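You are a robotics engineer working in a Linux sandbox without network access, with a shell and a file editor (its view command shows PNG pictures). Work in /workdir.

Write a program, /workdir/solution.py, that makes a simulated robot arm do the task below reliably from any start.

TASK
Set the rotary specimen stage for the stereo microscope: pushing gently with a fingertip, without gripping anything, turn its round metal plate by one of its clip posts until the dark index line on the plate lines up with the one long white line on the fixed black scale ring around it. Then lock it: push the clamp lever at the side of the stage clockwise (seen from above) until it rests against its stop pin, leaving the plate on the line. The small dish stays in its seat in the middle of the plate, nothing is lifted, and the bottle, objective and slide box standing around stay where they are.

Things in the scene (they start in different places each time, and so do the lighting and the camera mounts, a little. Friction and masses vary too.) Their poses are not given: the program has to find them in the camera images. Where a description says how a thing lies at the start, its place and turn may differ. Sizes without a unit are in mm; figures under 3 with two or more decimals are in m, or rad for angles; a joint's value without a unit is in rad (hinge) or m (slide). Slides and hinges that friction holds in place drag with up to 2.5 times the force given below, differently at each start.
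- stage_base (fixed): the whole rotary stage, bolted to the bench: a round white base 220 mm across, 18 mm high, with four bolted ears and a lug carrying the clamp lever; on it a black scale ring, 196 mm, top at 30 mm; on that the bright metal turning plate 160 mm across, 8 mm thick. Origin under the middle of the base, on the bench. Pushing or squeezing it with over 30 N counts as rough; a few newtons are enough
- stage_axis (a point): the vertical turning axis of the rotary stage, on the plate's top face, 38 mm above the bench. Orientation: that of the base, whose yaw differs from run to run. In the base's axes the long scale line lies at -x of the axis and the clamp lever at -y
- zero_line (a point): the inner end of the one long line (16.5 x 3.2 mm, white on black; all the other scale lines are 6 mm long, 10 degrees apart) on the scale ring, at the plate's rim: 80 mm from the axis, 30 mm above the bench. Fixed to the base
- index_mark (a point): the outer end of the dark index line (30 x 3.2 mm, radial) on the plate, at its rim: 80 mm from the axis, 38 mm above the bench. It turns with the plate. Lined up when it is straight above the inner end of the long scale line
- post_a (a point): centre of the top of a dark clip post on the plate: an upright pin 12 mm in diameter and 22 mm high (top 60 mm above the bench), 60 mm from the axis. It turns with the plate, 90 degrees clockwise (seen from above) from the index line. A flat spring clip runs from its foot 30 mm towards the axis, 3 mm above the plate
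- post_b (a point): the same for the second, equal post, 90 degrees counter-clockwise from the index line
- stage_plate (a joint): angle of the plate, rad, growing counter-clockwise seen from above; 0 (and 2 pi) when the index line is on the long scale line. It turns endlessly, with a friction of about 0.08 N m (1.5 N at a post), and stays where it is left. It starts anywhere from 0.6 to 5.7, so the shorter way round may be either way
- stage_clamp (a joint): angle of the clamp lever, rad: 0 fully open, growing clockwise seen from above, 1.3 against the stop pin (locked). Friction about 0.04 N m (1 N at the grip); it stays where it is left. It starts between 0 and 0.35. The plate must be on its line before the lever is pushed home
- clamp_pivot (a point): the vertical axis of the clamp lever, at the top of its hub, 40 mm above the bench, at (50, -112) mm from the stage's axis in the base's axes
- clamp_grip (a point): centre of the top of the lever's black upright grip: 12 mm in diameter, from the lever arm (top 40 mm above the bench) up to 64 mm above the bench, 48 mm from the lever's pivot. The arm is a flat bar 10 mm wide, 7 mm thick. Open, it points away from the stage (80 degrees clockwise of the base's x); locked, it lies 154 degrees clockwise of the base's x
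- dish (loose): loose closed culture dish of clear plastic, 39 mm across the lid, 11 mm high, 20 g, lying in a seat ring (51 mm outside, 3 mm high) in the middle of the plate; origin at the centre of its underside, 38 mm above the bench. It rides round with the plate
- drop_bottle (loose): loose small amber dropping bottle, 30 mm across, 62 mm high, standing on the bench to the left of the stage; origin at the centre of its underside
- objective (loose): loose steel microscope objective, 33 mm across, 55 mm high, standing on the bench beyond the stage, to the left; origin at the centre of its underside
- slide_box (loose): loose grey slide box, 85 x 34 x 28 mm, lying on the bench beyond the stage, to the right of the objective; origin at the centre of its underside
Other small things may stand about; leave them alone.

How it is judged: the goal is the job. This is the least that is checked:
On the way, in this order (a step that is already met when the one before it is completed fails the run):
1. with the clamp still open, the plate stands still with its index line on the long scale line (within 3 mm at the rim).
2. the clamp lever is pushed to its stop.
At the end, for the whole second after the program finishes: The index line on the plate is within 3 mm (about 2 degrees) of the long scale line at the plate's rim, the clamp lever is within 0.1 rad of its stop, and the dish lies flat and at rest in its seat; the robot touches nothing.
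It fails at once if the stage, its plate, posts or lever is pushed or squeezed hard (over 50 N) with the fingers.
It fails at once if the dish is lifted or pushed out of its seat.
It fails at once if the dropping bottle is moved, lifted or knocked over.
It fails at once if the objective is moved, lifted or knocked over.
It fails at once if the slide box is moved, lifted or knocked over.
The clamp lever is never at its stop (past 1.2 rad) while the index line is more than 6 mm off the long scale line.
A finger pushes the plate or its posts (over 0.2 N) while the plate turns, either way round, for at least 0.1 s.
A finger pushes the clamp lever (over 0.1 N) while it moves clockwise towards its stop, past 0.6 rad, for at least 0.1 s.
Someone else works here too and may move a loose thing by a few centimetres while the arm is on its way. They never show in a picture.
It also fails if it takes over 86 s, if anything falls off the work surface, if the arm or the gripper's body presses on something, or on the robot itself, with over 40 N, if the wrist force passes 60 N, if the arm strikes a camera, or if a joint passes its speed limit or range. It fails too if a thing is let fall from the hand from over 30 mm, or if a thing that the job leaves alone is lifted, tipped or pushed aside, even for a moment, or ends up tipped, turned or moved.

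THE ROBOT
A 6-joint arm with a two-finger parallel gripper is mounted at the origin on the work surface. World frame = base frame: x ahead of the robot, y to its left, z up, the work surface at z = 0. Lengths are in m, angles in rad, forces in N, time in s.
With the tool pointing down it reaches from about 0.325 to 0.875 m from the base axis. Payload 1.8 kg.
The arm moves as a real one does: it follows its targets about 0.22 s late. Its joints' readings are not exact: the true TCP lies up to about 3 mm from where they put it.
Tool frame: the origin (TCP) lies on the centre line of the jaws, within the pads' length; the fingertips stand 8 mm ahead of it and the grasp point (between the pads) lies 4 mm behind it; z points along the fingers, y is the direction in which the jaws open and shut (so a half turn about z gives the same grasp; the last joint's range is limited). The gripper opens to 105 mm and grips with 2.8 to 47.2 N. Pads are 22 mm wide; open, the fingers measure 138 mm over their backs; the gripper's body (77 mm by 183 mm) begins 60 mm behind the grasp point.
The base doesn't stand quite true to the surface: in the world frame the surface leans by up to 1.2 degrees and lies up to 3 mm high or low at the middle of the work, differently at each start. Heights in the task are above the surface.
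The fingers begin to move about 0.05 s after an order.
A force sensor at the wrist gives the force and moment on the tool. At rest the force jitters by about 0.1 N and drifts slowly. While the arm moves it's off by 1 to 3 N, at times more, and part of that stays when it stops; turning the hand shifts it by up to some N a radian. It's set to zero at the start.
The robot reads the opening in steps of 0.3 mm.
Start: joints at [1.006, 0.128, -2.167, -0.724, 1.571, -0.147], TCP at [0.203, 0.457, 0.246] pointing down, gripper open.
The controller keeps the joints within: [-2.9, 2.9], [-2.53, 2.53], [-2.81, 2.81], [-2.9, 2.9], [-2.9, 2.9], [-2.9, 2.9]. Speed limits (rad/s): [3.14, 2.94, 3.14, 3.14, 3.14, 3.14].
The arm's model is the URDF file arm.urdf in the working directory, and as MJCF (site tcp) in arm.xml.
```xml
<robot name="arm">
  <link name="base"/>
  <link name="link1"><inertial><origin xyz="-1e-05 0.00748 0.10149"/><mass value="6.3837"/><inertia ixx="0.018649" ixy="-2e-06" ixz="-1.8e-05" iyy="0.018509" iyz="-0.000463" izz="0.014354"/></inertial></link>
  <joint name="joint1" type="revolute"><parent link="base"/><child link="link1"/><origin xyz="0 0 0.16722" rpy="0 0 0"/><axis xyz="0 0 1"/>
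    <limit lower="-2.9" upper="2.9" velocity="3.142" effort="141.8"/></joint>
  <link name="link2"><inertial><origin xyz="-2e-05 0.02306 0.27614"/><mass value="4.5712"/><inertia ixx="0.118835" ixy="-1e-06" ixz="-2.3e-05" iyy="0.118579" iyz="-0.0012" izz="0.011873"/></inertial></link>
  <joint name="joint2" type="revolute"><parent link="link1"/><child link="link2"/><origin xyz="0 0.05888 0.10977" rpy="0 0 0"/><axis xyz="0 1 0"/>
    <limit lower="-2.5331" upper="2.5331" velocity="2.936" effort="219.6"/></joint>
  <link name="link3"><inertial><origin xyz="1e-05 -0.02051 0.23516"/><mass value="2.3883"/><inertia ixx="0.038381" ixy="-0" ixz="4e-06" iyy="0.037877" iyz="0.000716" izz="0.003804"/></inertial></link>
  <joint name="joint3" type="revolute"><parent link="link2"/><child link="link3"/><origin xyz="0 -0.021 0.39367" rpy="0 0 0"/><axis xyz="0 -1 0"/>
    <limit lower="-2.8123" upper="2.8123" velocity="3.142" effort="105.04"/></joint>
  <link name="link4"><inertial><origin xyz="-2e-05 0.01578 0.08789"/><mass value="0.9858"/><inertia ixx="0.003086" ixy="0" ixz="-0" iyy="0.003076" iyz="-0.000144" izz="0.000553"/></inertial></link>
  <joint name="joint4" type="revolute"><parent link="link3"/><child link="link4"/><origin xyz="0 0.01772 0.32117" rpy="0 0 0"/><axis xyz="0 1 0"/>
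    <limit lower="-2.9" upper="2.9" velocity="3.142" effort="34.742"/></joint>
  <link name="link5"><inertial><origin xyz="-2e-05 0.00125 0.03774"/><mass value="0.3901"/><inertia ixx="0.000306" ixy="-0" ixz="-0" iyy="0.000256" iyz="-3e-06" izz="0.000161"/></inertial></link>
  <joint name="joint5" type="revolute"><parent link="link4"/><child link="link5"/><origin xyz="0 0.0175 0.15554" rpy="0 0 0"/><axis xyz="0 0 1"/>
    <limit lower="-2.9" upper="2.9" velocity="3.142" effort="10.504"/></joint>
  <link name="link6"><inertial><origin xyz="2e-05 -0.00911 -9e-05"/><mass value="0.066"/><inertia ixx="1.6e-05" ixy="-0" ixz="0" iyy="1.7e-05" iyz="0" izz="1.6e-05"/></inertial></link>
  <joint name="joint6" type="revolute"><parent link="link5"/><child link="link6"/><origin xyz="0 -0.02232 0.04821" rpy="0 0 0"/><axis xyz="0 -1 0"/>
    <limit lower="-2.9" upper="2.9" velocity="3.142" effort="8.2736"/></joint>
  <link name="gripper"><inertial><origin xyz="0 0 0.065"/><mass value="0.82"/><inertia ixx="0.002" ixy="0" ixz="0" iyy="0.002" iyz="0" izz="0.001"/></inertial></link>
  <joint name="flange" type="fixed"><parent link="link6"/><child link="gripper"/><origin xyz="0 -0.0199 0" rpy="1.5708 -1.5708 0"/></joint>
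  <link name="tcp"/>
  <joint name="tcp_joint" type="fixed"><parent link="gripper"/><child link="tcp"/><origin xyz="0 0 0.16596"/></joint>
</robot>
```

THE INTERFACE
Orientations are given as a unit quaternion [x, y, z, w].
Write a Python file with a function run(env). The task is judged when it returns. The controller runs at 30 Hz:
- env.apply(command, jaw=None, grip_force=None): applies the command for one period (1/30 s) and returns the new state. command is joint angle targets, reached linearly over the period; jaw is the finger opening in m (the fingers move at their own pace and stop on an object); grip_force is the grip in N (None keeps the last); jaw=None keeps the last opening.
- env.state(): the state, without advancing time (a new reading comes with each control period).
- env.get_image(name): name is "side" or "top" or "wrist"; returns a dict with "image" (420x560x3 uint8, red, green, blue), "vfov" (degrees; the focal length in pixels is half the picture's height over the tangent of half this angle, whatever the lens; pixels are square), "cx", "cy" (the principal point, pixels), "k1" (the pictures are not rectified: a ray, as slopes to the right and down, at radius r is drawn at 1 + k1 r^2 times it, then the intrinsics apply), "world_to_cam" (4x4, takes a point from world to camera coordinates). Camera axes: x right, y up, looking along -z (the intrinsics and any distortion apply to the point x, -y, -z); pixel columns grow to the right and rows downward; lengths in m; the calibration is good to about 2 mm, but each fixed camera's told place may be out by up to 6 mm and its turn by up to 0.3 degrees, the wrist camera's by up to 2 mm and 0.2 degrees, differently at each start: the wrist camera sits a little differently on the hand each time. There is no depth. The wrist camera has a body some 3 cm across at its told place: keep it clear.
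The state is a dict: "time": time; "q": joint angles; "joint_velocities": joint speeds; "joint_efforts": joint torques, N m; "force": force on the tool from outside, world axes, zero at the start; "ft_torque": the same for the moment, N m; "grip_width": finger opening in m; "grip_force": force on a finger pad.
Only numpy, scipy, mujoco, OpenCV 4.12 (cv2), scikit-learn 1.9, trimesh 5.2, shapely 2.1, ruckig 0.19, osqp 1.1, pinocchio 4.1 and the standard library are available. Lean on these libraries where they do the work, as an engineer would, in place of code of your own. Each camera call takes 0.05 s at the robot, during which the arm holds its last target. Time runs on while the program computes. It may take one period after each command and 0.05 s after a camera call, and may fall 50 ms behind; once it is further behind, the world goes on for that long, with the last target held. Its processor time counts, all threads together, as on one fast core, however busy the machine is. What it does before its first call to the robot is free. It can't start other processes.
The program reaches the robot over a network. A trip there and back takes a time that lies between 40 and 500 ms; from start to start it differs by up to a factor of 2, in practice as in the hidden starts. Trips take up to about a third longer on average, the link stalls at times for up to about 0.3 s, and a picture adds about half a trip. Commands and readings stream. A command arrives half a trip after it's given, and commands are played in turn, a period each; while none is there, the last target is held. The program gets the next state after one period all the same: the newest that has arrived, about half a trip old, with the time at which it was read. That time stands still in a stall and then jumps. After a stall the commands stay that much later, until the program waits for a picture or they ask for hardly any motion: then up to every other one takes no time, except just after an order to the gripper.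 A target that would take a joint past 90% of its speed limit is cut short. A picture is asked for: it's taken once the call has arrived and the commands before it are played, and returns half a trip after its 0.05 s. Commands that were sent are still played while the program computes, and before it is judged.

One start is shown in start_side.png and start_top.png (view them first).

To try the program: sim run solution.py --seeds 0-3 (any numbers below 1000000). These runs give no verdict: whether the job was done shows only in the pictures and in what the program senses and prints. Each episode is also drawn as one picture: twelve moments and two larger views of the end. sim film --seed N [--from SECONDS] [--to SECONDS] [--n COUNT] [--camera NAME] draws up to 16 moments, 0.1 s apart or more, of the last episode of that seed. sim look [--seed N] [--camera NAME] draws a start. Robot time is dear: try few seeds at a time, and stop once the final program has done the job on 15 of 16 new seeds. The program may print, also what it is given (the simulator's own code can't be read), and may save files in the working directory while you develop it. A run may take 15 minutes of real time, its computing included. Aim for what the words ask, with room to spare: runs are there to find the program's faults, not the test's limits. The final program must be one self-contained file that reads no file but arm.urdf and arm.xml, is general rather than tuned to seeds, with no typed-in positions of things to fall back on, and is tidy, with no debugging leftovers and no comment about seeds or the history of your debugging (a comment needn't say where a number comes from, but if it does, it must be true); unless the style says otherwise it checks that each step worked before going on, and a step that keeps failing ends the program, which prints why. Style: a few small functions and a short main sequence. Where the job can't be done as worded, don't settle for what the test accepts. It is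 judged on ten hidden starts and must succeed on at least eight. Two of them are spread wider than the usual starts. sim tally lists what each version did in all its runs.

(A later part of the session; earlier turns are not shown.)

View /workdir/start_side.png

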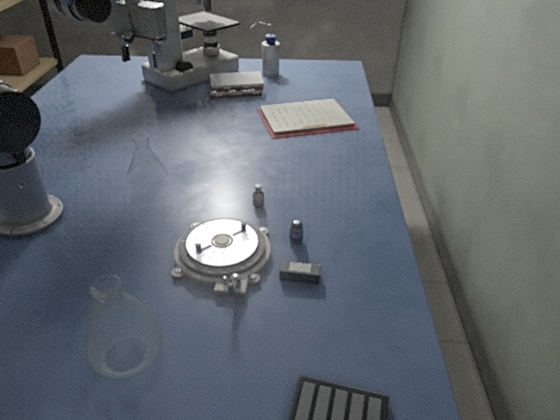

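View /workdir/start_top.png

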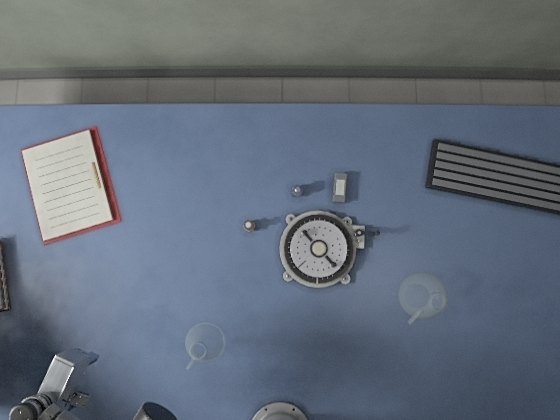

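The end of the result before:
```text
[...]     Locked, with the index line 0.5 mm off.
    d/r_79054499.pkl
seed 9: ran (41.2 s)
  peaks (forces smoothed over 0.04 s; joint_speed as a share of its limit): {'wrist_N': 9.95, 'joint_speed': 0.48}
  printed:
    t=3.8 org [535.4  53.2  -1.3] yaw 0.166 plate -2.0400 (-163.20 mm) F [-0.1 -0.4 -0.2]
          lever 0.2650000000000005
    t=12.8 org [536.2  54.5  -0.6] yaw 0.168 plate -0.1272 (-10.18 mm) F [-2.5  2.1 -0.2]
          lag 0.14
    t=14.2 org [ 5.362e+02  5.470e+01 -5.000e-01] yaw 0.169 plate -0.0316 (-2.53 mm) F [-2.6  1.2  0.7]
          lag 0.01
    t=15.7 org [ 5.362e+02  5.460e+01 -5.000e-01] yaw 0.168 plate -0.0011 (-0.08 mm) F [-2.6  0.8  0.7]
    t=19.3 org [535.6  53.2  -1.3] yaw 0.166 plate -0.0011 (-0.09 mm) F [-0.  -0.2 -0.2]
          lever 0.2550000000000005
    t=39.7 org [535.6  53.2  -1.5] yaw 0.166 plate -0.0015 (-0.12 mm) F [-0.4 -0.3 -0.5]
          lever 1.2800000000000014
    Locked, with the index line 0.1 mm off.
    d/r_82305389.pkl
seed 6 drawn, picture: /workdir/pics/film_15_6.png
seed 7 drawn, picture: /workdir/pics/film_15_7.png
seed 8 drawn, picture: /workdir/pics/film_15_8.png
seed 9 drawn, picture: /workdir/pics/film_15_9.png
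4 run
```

```bash
cd /workdir; cat solution.py; sim run solution.py --seeds 100-107
```

```text
"""Turn the rotary stage's plate onto its zero line, then lock the clamp lever.

The top camera finds the stage and the wrist camera measures it. The back of the
shut fingers pushes a clip post, and then the lever's grip, round their axes.
Units are m, rad, N and s; angles grow counter-clockwise, except the lever's.
"""
from dataclasses import dataclass

import cv2
import mujoco
import numpy as np
from scipy.ndimage import gaussian_filter1d
from scipy.optimize import least_squares
from scipy.spatial.transform import Rotation

# The stage: heights above the bench, radii from its axis.
PLATE_Z, PLATE_R = 0.038, 0.080
RING_Z, RING_R = 0.030, 0.098
SEAT_Z, SEAT_R = 0.041, 0.0255
BASE_R = 0.110
POST_ORBIT, PIN_R = 0.060, 0.006
PIVOT = np.array([0.050, -0.112, 0.0])
LEVER_TOP, LEVER_BOTTOM, LEVER_HALF, GRIP_ORBIT = 0.040, 0.033, 0.005, 0.048
LEVER_OPEN, LEVER_STOP = np.radians(-80), 1.3

# The hand.
RATE = 30
TIP_AHEAD, FINGER_BACK, PAD_HALF = 0.008, 0.015, 0.011
WRIST_RANGE = 2.85
POST_PUSH_Z, GRIP_PUSH_Z = 0.049, 0.052    # heights of the fingertips
HOVER_Z, VIEW_Z = 0.085, 0.245
LANDING_GAP = 0.009                        # between finger and pin, going down

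# Limits on the work.
PLATE_AIM, PLATE_OK = 0.0004 / PLATE_R, 0.0012 / PLATE_R
LEVER_OK = 0.07
MAX_LAG = 0.0008
STOP_FORCE, BLOCKED_FORCE = 5.0, 15.0
TRIES, LAST_TRY_TIME = 3, 55.0

UP = np.array([0.0, 0.0, 1.0])


class Failure(Exception):
    """A step did not work; the message says why."""


@dataclass
class Stage:
    origin: np.ndarray    # under the axis, on the bench
    yaw: float            # of the base
    plate: float          # index line from the zero line, -pi..pi
    picture: "Picture"    # in which these were measured

    @property
    def pivot(self):
        return self.origin + Rotation.from_euler("z", self.yaw).apply(PIVOT)


def wrap(angle):
    return (angle + np.pi) % (2 * np.pi) - np.pi


def polar(angle, radius, across=0.0, z=0.0):
    """Points `radius` along the bearing `angle` and `across` to its left."""
    c, s = np.cos(angle), np.sin(angle)
    parts = np.broadcast_arrays(radius * c - across * s, radius * s + across * c, z)
    return np.stack(parts, axis=-1)


# ---------------------------------------------------------------- vision

class Picture:
    """A camera picture whose brightness can be read at world points."""

    def __init__(self, shot):
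        self.shot = shot
        self.grey = shot["image"].max(axis=2).astype(np.float32)
        self.eye = np.linalg.inv(shot["world_to_cam"])[:3, 3]

    def pixels(self, points):
        shot = self.shot
        local = points @ shot["world_to_cam"][:3, :3].T + shot["world_to_cam"][:3, 3]
        slope = local[..., :2] * [1, -1] / -local[..., 2:]
        slope *= 1 + shot["k1"] * (slope ** 2).sum(axis=-1, keepdims=True)
        focal = len(self.grey) / 2 / np.tan(np.radians(shot["vfov"]) / 2)
        return slope * focal + [shot["cx"], shot["cy"]]

    def hide_below(self, point):
        self.grey[int(self.pixels(point)[1]):] = np.nan

    def at(self, points):
        """Brightness at a 2-D grid of points; NaN where they are out of sight."""
        return cv2.remap(self.grey, self.pixels(points).astype(np.float32), None,
                         cv2.INTER_LINEAR, borderValue=np.nan)


def find_ring(picture, around, reach):
    """Rough stage origin: the best dark ring between a bright plate and base."""
    cell = 0.002
    half = round(BASE_R / cell)
    span = half + round(reach / cell)
    offsets = np.dstack([*np.mgrid[-span:span + 1, -span:span + 1] * cell,
                         np.zeros((2 * span + 1,) * 2)])
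    plan = picture.at(around + offsets + RING_Z * UP)
    plan = np.nan_to_num(plan, nan=np.nanmean(plan))
    radius = np.hypot(*np.mgrid[-half:half + 1, -half:half + 1]) * cell
    pattern = np.float32((radius < PLATE_R) | (radius > RING_R))
    mask = np.float32((radius > POST_ORBIT + PIN_R) & (radius < BASE_R))
    match = cv2.matchTemplate(plan, pattern, cv2.TM_CCOEFF_NORMED, mask=mask)
    match[~(match <= 1)] = 0
    row, column = np.unravel_index(match.argmax(), match.shape)
    if match[row, column] < 0.45:
        raise Failure("the stage's scale ring is not in the picture")
    return around + offsets[row + half, column + half]


def circle_edge(picture, origin, radius, z, sign):
    """Points near a circle where it gets brighter (sign 1) or darker outwards."""
    rays = polar(np.radians(np.arange(0, 360, 2))[:, None],
                 radius + np.linspace(-0.006, 0.006, 61), z=z) + origin
    rise = sign * gaussian_filter1d(picture.at(rays), 3, order=1, mode="nearest")
    clear = rise.max(axis=1) > 1.0
    return rays[clear, rise[clear].argmax(axis=1)]


def fit_origin(picture, origin):
    """Refine the stage's origin, height included, on three of its round edges."""
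    circles = [(SEAT_R, SEAT_Z, 1), (PLATE_R, PLATE_Z, -1), (RING_R, RING_Z, 1)]

    def misfit(guess, sights):
        errors = []
        for sight, (radius, z, _) in zip(sights, circles):
            hit = picture.eye + sight * (guess[2] + z - picture.eye[2]) / sight[:, 2:]
            errors.append(np.hypot(*(hit - guess)[:, :2].T) - radius)
        return np.concatenate(errors)

    for _ in range(2):
        sights = [circle_edge(picture, origin, *c) - picture.eye for c in circles]
        if sum(map(len, sights)) < 100:
            raise Failure("too little of the stage is in sight")
        fit = least_squares(misfit, origin, loss="cauchy", f_scale=0.0005,
                            x_scale=0.001, gtol=None, args=(sights,))
        origin = fit.x
    if np.median(abs(fit.fun)) > 0.001:
        raise Failure("the edges in the picture do not fit the stage")
    return origin


def find_line(picture, name, origin, radii, z, sign):
    """Bearing of a radial line, brighter (sign 1) or darker than both its flanks."""
    bearings = np.radians(np.arange(0, 360, 0.25))
    flank = 0.004

    def strip(across):
        return sign * picture.at(origin + polar(bearings[:, None], radii, across, z))

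    middle = (strip(-flank / 4) + strip(0.0) + strip(flank / 4)) / 3
    ridge = np.nan_to_num(middle - np.maximum(strip(-flank), strip(flank)))
    score = np.quantile(ridge, 0.3, axis=1)
    best = score.argmax()
    if score[best] < 8:
        raise Failure(f"the {name} cannot be made out")
    turn = wrap(bearings - bearings[best])
    weight = np.maximum(score - score[best] / 2, 0) * (abs(turn) < flank / radii.mean())
    return bearings[best] + np.average(turn, weights=weight)


def measure_stage(picture, origin):
    origin = fit_origin(picture, origin)
    zero = find_line(picture, "long scale line", origin,
                     np.linspace(0.088, 0.095, 8), RING_Z, 1)
    index = find_line(picture, "index line", origin,
                      np.linspace(0.054, 0.077, 24), PLATE_Z, -1)
    return Stage(origin, wrap(zero - np.pi), wrap(index - zero), picture)


def measure_lever(stage):
    """The lever's joint angle from its dark arm's outline, or None if unclear."""
    angles = np.arange(-0.3, LEVER_STOP + 0.3, 0.005)
    bearings = (stage.yaw + LEVER_OPEN - angles)[:, None]
    radii = np.linspace(0.014, GRIP_ORBIT - PIN_R, 29)

    def edge(side, z):
        inside, outside = (
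            stage.picture.at(stage.pivot + polar(bearings, radii, side * across, z))
            for across in (LEVER_HALF - 0.0015, LEVER_HALF + 0.0015))
        return np.nan_to_num(outside - inside).clip(-25, 25).mean(axis=1)

    score = edge(1, LEVER_TOP) + edge(-1, LEVER_BOTTOM)
    return angles[score.argmax()] if score.max() > 20 else None


# ---------------------------------------------------------------- motion

class Arm:
    """Moves the shut fingers, pointing down. A pose is the tips' x, y, z and yaw."""

    def __init__(self, env):
        self.env = env
        self.model = mujoco.MjModel.from_xml_path("arm.xml")
        self.data = mujoco.MjData(self.model)
        self.state = env.state()
        self.q = np.array(self.state["q"])
        tip, axes = self.forward(self.q)
        self.pose = np.r_[tip, np.arctan2(axes[1, 0], axes[0, 0])]

    def forward(self, q):
        self.data.qpos[:] = q
        mujoco.mj_kinematics(self.model, self.data)
        mujoco.mj_comPos(self.model, self.data)
        site = self.data.site("tcp")
        axes = site.xmat.reshape(3, 3).copy()
        return site.xpos + TIP_AHEAD * axes[:, 2], axes

    def command(self, pose):
        goal = Rotation.from_euler("xz", [np.pi, pose[3]]).as_matrix()
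        jacobian = np.zeros((6, 6))
        for _ in range(3):
            tip, axes = self.forward(self.q)
            mujoco.mj_jac(self.model, self.data, jacobian[:3], jacobian[3:], tip,
                          self.model.body("gripper").id)
            error = np.r_[pose[:3] - tip, Rotation.from_matrix(goal @ axes.T).as_rotvec()]
            self.q = self.q + np.linalg.solve(jacobian, error)
        self.q[5] = np.clip(self.q[5], -WRIST_RANGE, WRIST_RANGE)
        self.pose = pose
        self.state = self.env.apply(self.q, jaw=0.0, grip_force=10.0)

    def follow(self, path, start, end, seconds, limit=BLOCKED_FORCE):
        """Run smoothly along path(start)..path(end); back away if it is blocked."""
        t = np.linspace(0, 1, int(seconds * RATE) + 2)[1:]
        values = start + np.multiply.outer(t * t * (3 - 2 * t), end - start)
        rest = self.state["force"]
        for count, value in enumerate(values):
            self.command(path(value))
            if np.linalg.norm(self.state["force"] - rest) > limit:
                for earlier in values[count::-1][:RATE]:
                    self.command(path(earlier))
                raise Failure("the hand ran into something")

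    def move(self, pose, speed=0.25, limit=BLOCKED_FORCE):
        change = pose - self.pose
        seconds = 0.4 + max(np.linalg.norm(change[:3]) / speed, abs(change[3]) / 1.2)
        self.follow(np.array, self.pose, pose, seconds, limit)

    def rise(self, z):
        self.move(np.r_[self.pose[:2], max(z, self.pose[2]), self.pose[3]], limit=np.inf)

    def hold(self, seconds):
        """Stand still; returns the mean force over the last few readings."""
        forces = []
        for _ in range(round(seconds * RATE)):
            self.command(self.pose)
            forces.append(self.state["force"])
        return np.mean(forces[-4:], axis=0)

    def lag(self):
        """How far, sideways, the fingertips stand from their target."""
        return np.linalg.norm(self.forward(self.state["q"])[0][:2] - self.pose[:2])

    def look(self):
        """A wrist picture taken at rest, with the fingers blanked out."""
        self.hold(0.6)
        picture = Picture(self.env.get_image("wrist"))
        self.command(self.pose)
        tip, axes = self.forward(self.q)
        picture.hide_below(tip + (PAD_HALF + 0.003) * axes[:, 0])
        return picture


def push_path(centre, orbit, z, side, heading):
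    """Poses that hold a finger's back against a pin, by the pin's bearing.

    The pin circles `centre`, counter-clockwise if side is 1. The camera stays on
    the inside. `heading` is near the hand's yaw and picks which turn it is on.
    """
    def path(bearing, gap=0.0):
        tip = centre + polar(bearing, orbit, -side * (FINGER_BACK + PIN_R + gap), z)
        return np.r_[tip, heading + wrap(bearing + np.pi - heading)]
    return path


def land(arm, stage, pose):
    """Bring the fingertips to a pose from straight above."""
    arm.move(np.r_[pose[:2], stage.origin[2] + HOVER_Z, pose[3]])
    arm.hold(0.2)
    arm.move(pose, speed=0.035)


# ---------------------------------------------------------------- the job

def survey(arm, origin, yaw):
    """Measure the stage from above, shifting the view if a picture is unclear."""
    arm.rise(origin[2] + HOVER_Z)
    for ahead, left in [(-0.030, -0.015), (-0.045, 0.025), (-0.035, -0.050)]:
        arm.move(np.r_[origin + polar(yaw, ahead, left, VIEW_Z), yaw])
        picture = arm.look()
        try:
            return measure_stage(picture, find_ring(picture, origin, 0.04))
        except Failure as failure:
            print(f"survey: {failure}")
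    raise Failure("the stage could not be measured from any view")


def find_stage(arm):
    middle_of_reach = np.array([0.6, 0.0, 0.0])
    origin = find_ring(Picture(arm.env.get_image("top")), middle_of_reach, 0.4)
    return survey(arm, origin, 0.0)


def turn_plate(arm, stage):
    """Push a post the shorter way, and creep up on the line, looking at each step."""
    side = -np.sign(stage.plate)
    path = push_path(stage.origin, POST_ORBIT, POST_PUSH_Z, side, stage.yaw)
    goal = stage.yaw - side * np.pi / 2
    start = goal + stage.plate - side * LANDING_GAP / POST_ORBIT
    bearing = goal - side * 0.12
    land(arm, stage, path(start))
    arm.follow(path, start, bearing, 0.8 + abs(bearing - start) / 0.45)
    for _ in range(12):
        left = -side * measure_stage(arm.look(), stage.origin).plate
        if left < PLATE_AIM:
            break
        if arm.lag() > MAX_LAG:
            # A hand held back by friction would catch up later and overshoot.
            arm.move(path(bearing, LANDING_GAP), speed=0.03)
            arm.move(path(bearing), speed=0.01)
            continue
        if side * (bearing - goal) + left > 0.2:
            raise Failure("the plate does not follow the finger")
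        step = side * (0.8 * left if left > 0.04 else left)
        arm.follow(path, bearing, bearing + step, 0.6)
        bearing += step
    arm.move(path(bearing, LANDING_GAP))


def push_lever(arm, stage):
    """Sweep the lever nearly home, then step on until its stop is felt."""
    around = push_path(stage.pivot, GRIP_ORBIT, GRIP_PUSH_Z, -1, stage.yaw + np.pi / 3)

    def path(angle, gap=0.0):
        return around(stage.yaw + LEVER_OPEN - angle, gap)

    start, angle, step = -LANDING_GAP / GRIP_ORBIT, LEVER_STOP - 0.14, 0.012
    land(arm, stage, path(start))
    free = arm.hold(0.7)
    arm.follow(path, start, angle, 3.5)
    for angle in np.arange(angle + step, LEVER_STOP + 0.2, step):
        arm.command(path(angle))
        against = polar(stage.yaw + LEVER_OPEN - angle, 0.0, 1.0)
        if (arm.hold(0.6) - free) @ against > STOP_FORCE:
            arm.move(path(angle, LANDING_GAP))
            return
    arm.move(path(angle, LANDING_GAP))
    raise Failure("the lever's stop was not felt")


def plate_fault(stage):
    if abs(stage.plate) > PLATE_OK:
        return f"the index line is {stage.plate * PLATE_R * 1000:.1f} mm off the long line"


def lever_fault(stage):
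    angle = measure_lever(stage)
    if angle is None:
        return "the lever cannot be seen at its stop"
    if angle < LEVER_STOP - LEVER_OK:
        return f"the lever stands at {angle:.2f} rad, short of its stop"


def achieve(arm, stage, action, find_fault):
    """Repeat an action until a survey finds no fault; returns that survey."""
    for _ in range(TRIES):
        try:
            action(arm, stage)
        except Failure as failure:
            print(f"{action.__name__}: {failure}")
        stage = survey(arm, stage.origin, stage.yaw)
        fault = find_fault(stage)
        if not fault:
            return stage
        if arm.state["time"] > LAST_TRY_TIME:
            break
    raise Failure(fault)


def run(env):
    cv2.setNumThreads(1)
    arm = Arm(env)
    try:
        stage = find_stage(arm)
        stage = achieve(arm, stage, turn_plate, plate_fault)
        stage = achieve(arm, stage, push_lever, lever_fault)
        if fault := plate_fault(stage):
            raise Failure(fault)
        print(f"Locked, with the index line {abs(stage.plate) * PLATE_R * 1000:.1f} mm off.")
    except Failure as failure:
        print(f"Gave up: {failure}.")
seed 100: ran (38.18 s)
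  peaks (forces smoothed over 0.04 s; joint_speed as a share of its limit): {'wrist_N': 7.87, 'joint_speed': 0.51}
  printed:
    Locked, with the index line 0.5 mm off.
seed 101: ran (40.19 s)
  peaks (forces smoothed over 0.04 s; joint_speed as a share of its limit): {'wrist_N': 9.07, 'joint_speed': 0.46}
  printed:
    Locked, with the index line 0.0 mm off.
seed 102: ran (41.74 s)
  peaks (forces smoothed over 0.04 s; joint_speed as a share of its limit): {'wrist_N': 6.36, 'joint_speed': 0.52}
  printed:
    Locked, with the index line 0.1 mm off.
seed 103: ran (39.73 s)
  peaks (forces smoothed over 0.04 s; joint_speed as a share of its limit): {'wrist_N': 7.08, 'joint_speed': 0.46}
  printed:
    Locked, with the index line 0.0 mm off.
seed 104: ran (39.73 s)
  peaks (forces smoothed over 0.04 s; joint_speed as a share of its limit): {'wrist_N': 8.86, 'joint_speed': 0.5}
  printed:
    Locked, with the index line 0.1 mm off.
seed 105: ran (42.4 s)
  peaks (forces smoothed over 0.04 s; joint_speed as a share of its limit): {'wrist_N': 7.06, 'joint_speed': 0.48}
  printed:
    Locked, with the index line 0.3 mm off.
seed 106: ran (37.28 s)
  peaks (forces smoothed over 0.04 s; joint_speed as a share of its limit): {'wrist_N': 8.54, 'joint_speed': 0.48}
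  printed:
    Locked, with the index line 0.2 mm off.
seed 107: ran (43.85 s)
  peaks (forces smoothed over 0.04 s; joint_speed as a share of its limit): {'wrist_N': 8.2, 'joint_speed': 0.48}
  printed:
    Locked, with the index line 0.2 mm off.
seed 100 drawn, picture: /workdir/pics/film_23_100.png
seed 101 drawn, picture: /workdir/pics/film_23_101.png
seed 102 drawn, picture: /workdir/pics/film_23_102.png
seed 103 drawn, picture: /workdir/pics/film_23_103.png
seed 104 drawn, picture: /workdir/pics/film_23_104.png
seed 105 drawn, picture: /workdir/pics/film_23_105.png
seed 106 drawn, picture: /workdir/pics/film_23_106.png
seed 107 drawn, picture: /workdir/pics/film_23_107.png
8 run
```

```bash
cd /workdir; sim run solution.py --seeds 108-115 | grep -v "printed:\|drawn"; python - <<'E'
import cv2,glob,numpy as np
fs=[sorted(glob.glob(f'pics/film_*_{s}.png'))[-1] for s in range(100,116)]
I=[cv2.imread(f) for f in fs]
W=[i[675:975,20:500] for i in I]
cv2.imwrite('m.png',np.vstack([np.hstack(W[i:i+4]) for i in range(0,16,4)]))
S=[np.hstack([i[0:225,0:300],i[450:675,900:1200]]) for i in I]
S=[np.hstack([i[60:225,20:230],i[510:675,920:1130]]) for i in I]
cv2.imwrite('m1.png',cv2.resize(np.vstack([np.hstack(S[i:i+4]) for i in range(0,16,4)]),None,fx=1.15,fy=1.15))
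E
sim tally
```

View /workdir/m.png

View /workdir/m1.png

```text
seed 108: ran (40.57 s)
  peaks (forces smoothed over 0.04 s; joint_speed as a share of its limit): {'wrist_N': 5.56, 'joint_speed': 0.5}
    Locked, with the index line 0.1 mm off.
seed 109: ran (45.26 s)
  peaks (forces smoothed over 0.04 s; joint_speed as a share of its limit): {'wrist_N': 5.62, 'joint_speed': 0.51}
    Locked, with the index line 0.2 mm off.
seed 110: ran (38.83 s)
  peaks (forces smoothed over 0.04 s; joint_speed as a share of its limit): {'wrist_N': 6.1, 'joint_speed': 0.49}
    Locked, with the index line 0.3 mm off.
seed 111: ran (39.52 s)
  peaks (forces smoothed over 0.04 s; joint_speed as a share of its limit): {'wrist_N': 5.83, 'joint_speed': 0.48}
    Locked, with the index line 0.1 mm off.
seed 112: ran (39.06 s)
  peaks (forces smoothed over 0.04 s; joint_speed as a share of its limit): {'wrist_N': 11.64, 'joint_speed': 0.53}
    Locked, with the index line 0.3 mm off.
seed 113: ran (45.55 s)
  peaks (forces smoothed over 0.04 s; joint_speed as a share of its limit): {'wrist_N': 5.48, 'joint_speed': 0.46}
    Locked, with the index line 0.6 mm off.
seed 114: ran (44.83 s)
  peaks (forces smoothed over 0.04 s; joint_speed as a share of its limit): {'wrist_N': 9.67, 'joint_speed': 0.46}
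    Locked, with the index line 0.4 mm off.
seed 115: ran (37.21 s)
  peaks (forces smoothed over 0.04 s; joint_speed as a share of its limit): {'wrist_N': 9.41, 'joint_speed': 0.49}
    Locked, with the index line 0.0 mm off.
8 run
version 1, probe0.py: 1 runs, on seeds 1; peak wrist force 0 N, highest fall 0 mm, largest shift of a thing to be left alone 0 mm
version 2, probe1.py: 3 runs, on seeds 0-2; peak wrist force 1 N, highest fall 0 mm, largest shift of a thing to be left alone 0 mm
version 3, dbg.py: 2 runs, on seeds 0-1; peak wrist force 8 N, highest fall 0 mm, largest shift of a thing to be left alone 0 mm
version 4, dbg.py: 4 runs, on seeds 2-5; peak wrist force 9 N, highest fall 0 mm, largest shift of a thing to be left alone 0 mm
version 5, dbg.py: 1 runs, on seeds 6; peak wrist force 9 N, highest fall 0 mm, largest shift of a thing to be left alone 0 mm
version 6, dbg.py: 4 runs, on seeds 6-9; peak wrist force 10 N, highest fall 0 mm, largest shift of a thing to be left alone 0 mm
version 7, solution.py as it stands: 16 runs, on seeds 100-115; peak wrist force 12 N, highest fall 0 mm, largest shift of a thing to be left alone 0 mm
```

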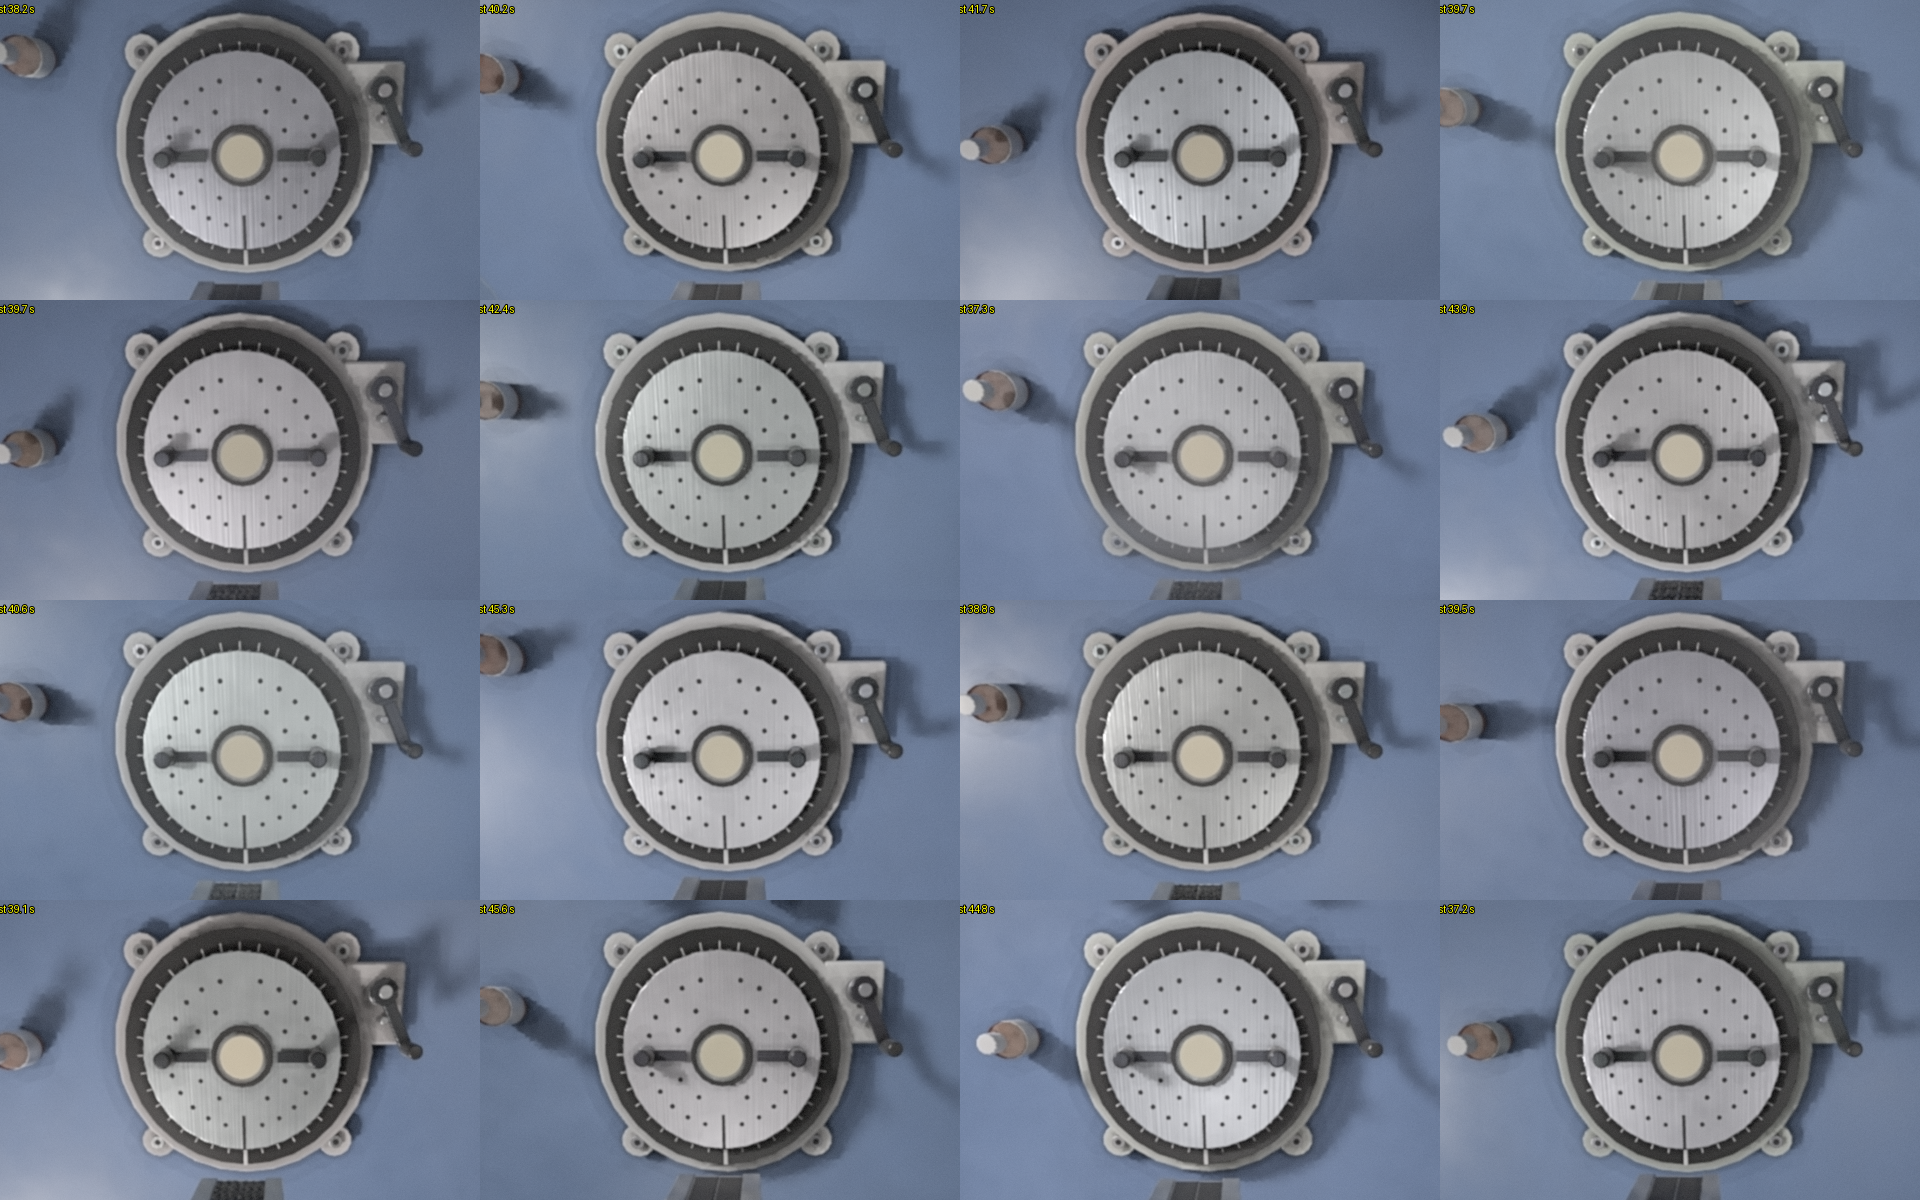

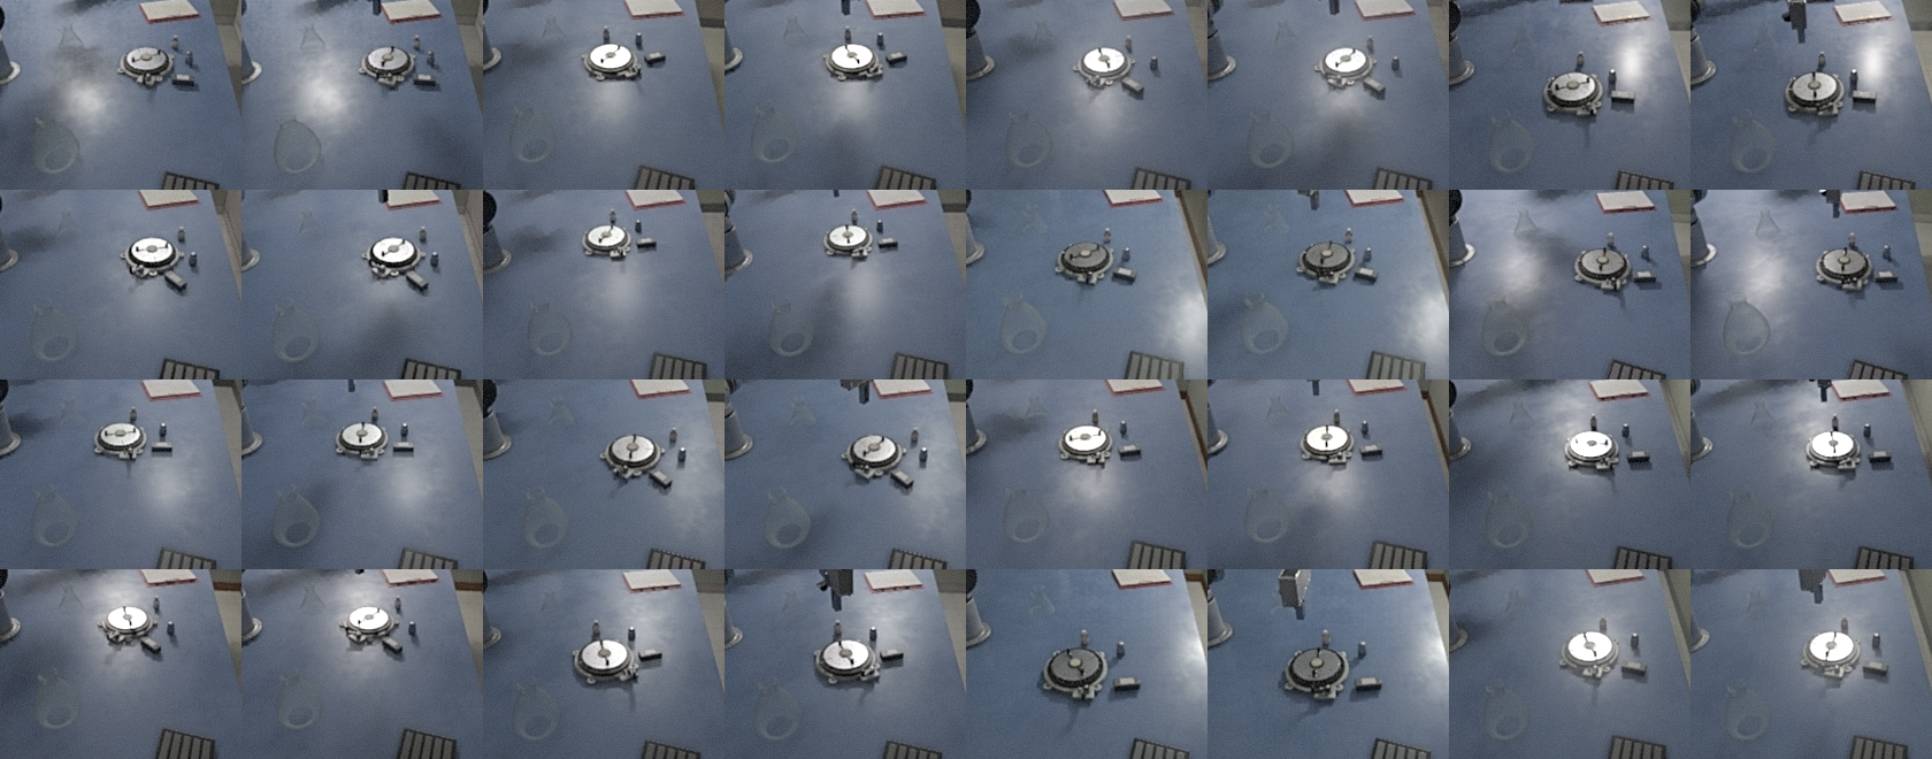

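```bash
cd /workdir; rm -rf d __pycache__ dbg.py dbg_tail.py inj.py probe0.py probe1.py t.py v.py ov.py ends.py lag.py m.png m0.png m1.png m2.png; ls
```

```text
arm.urdf
arm.xml
pics
solution.py
start_side.png
start_top.png
```

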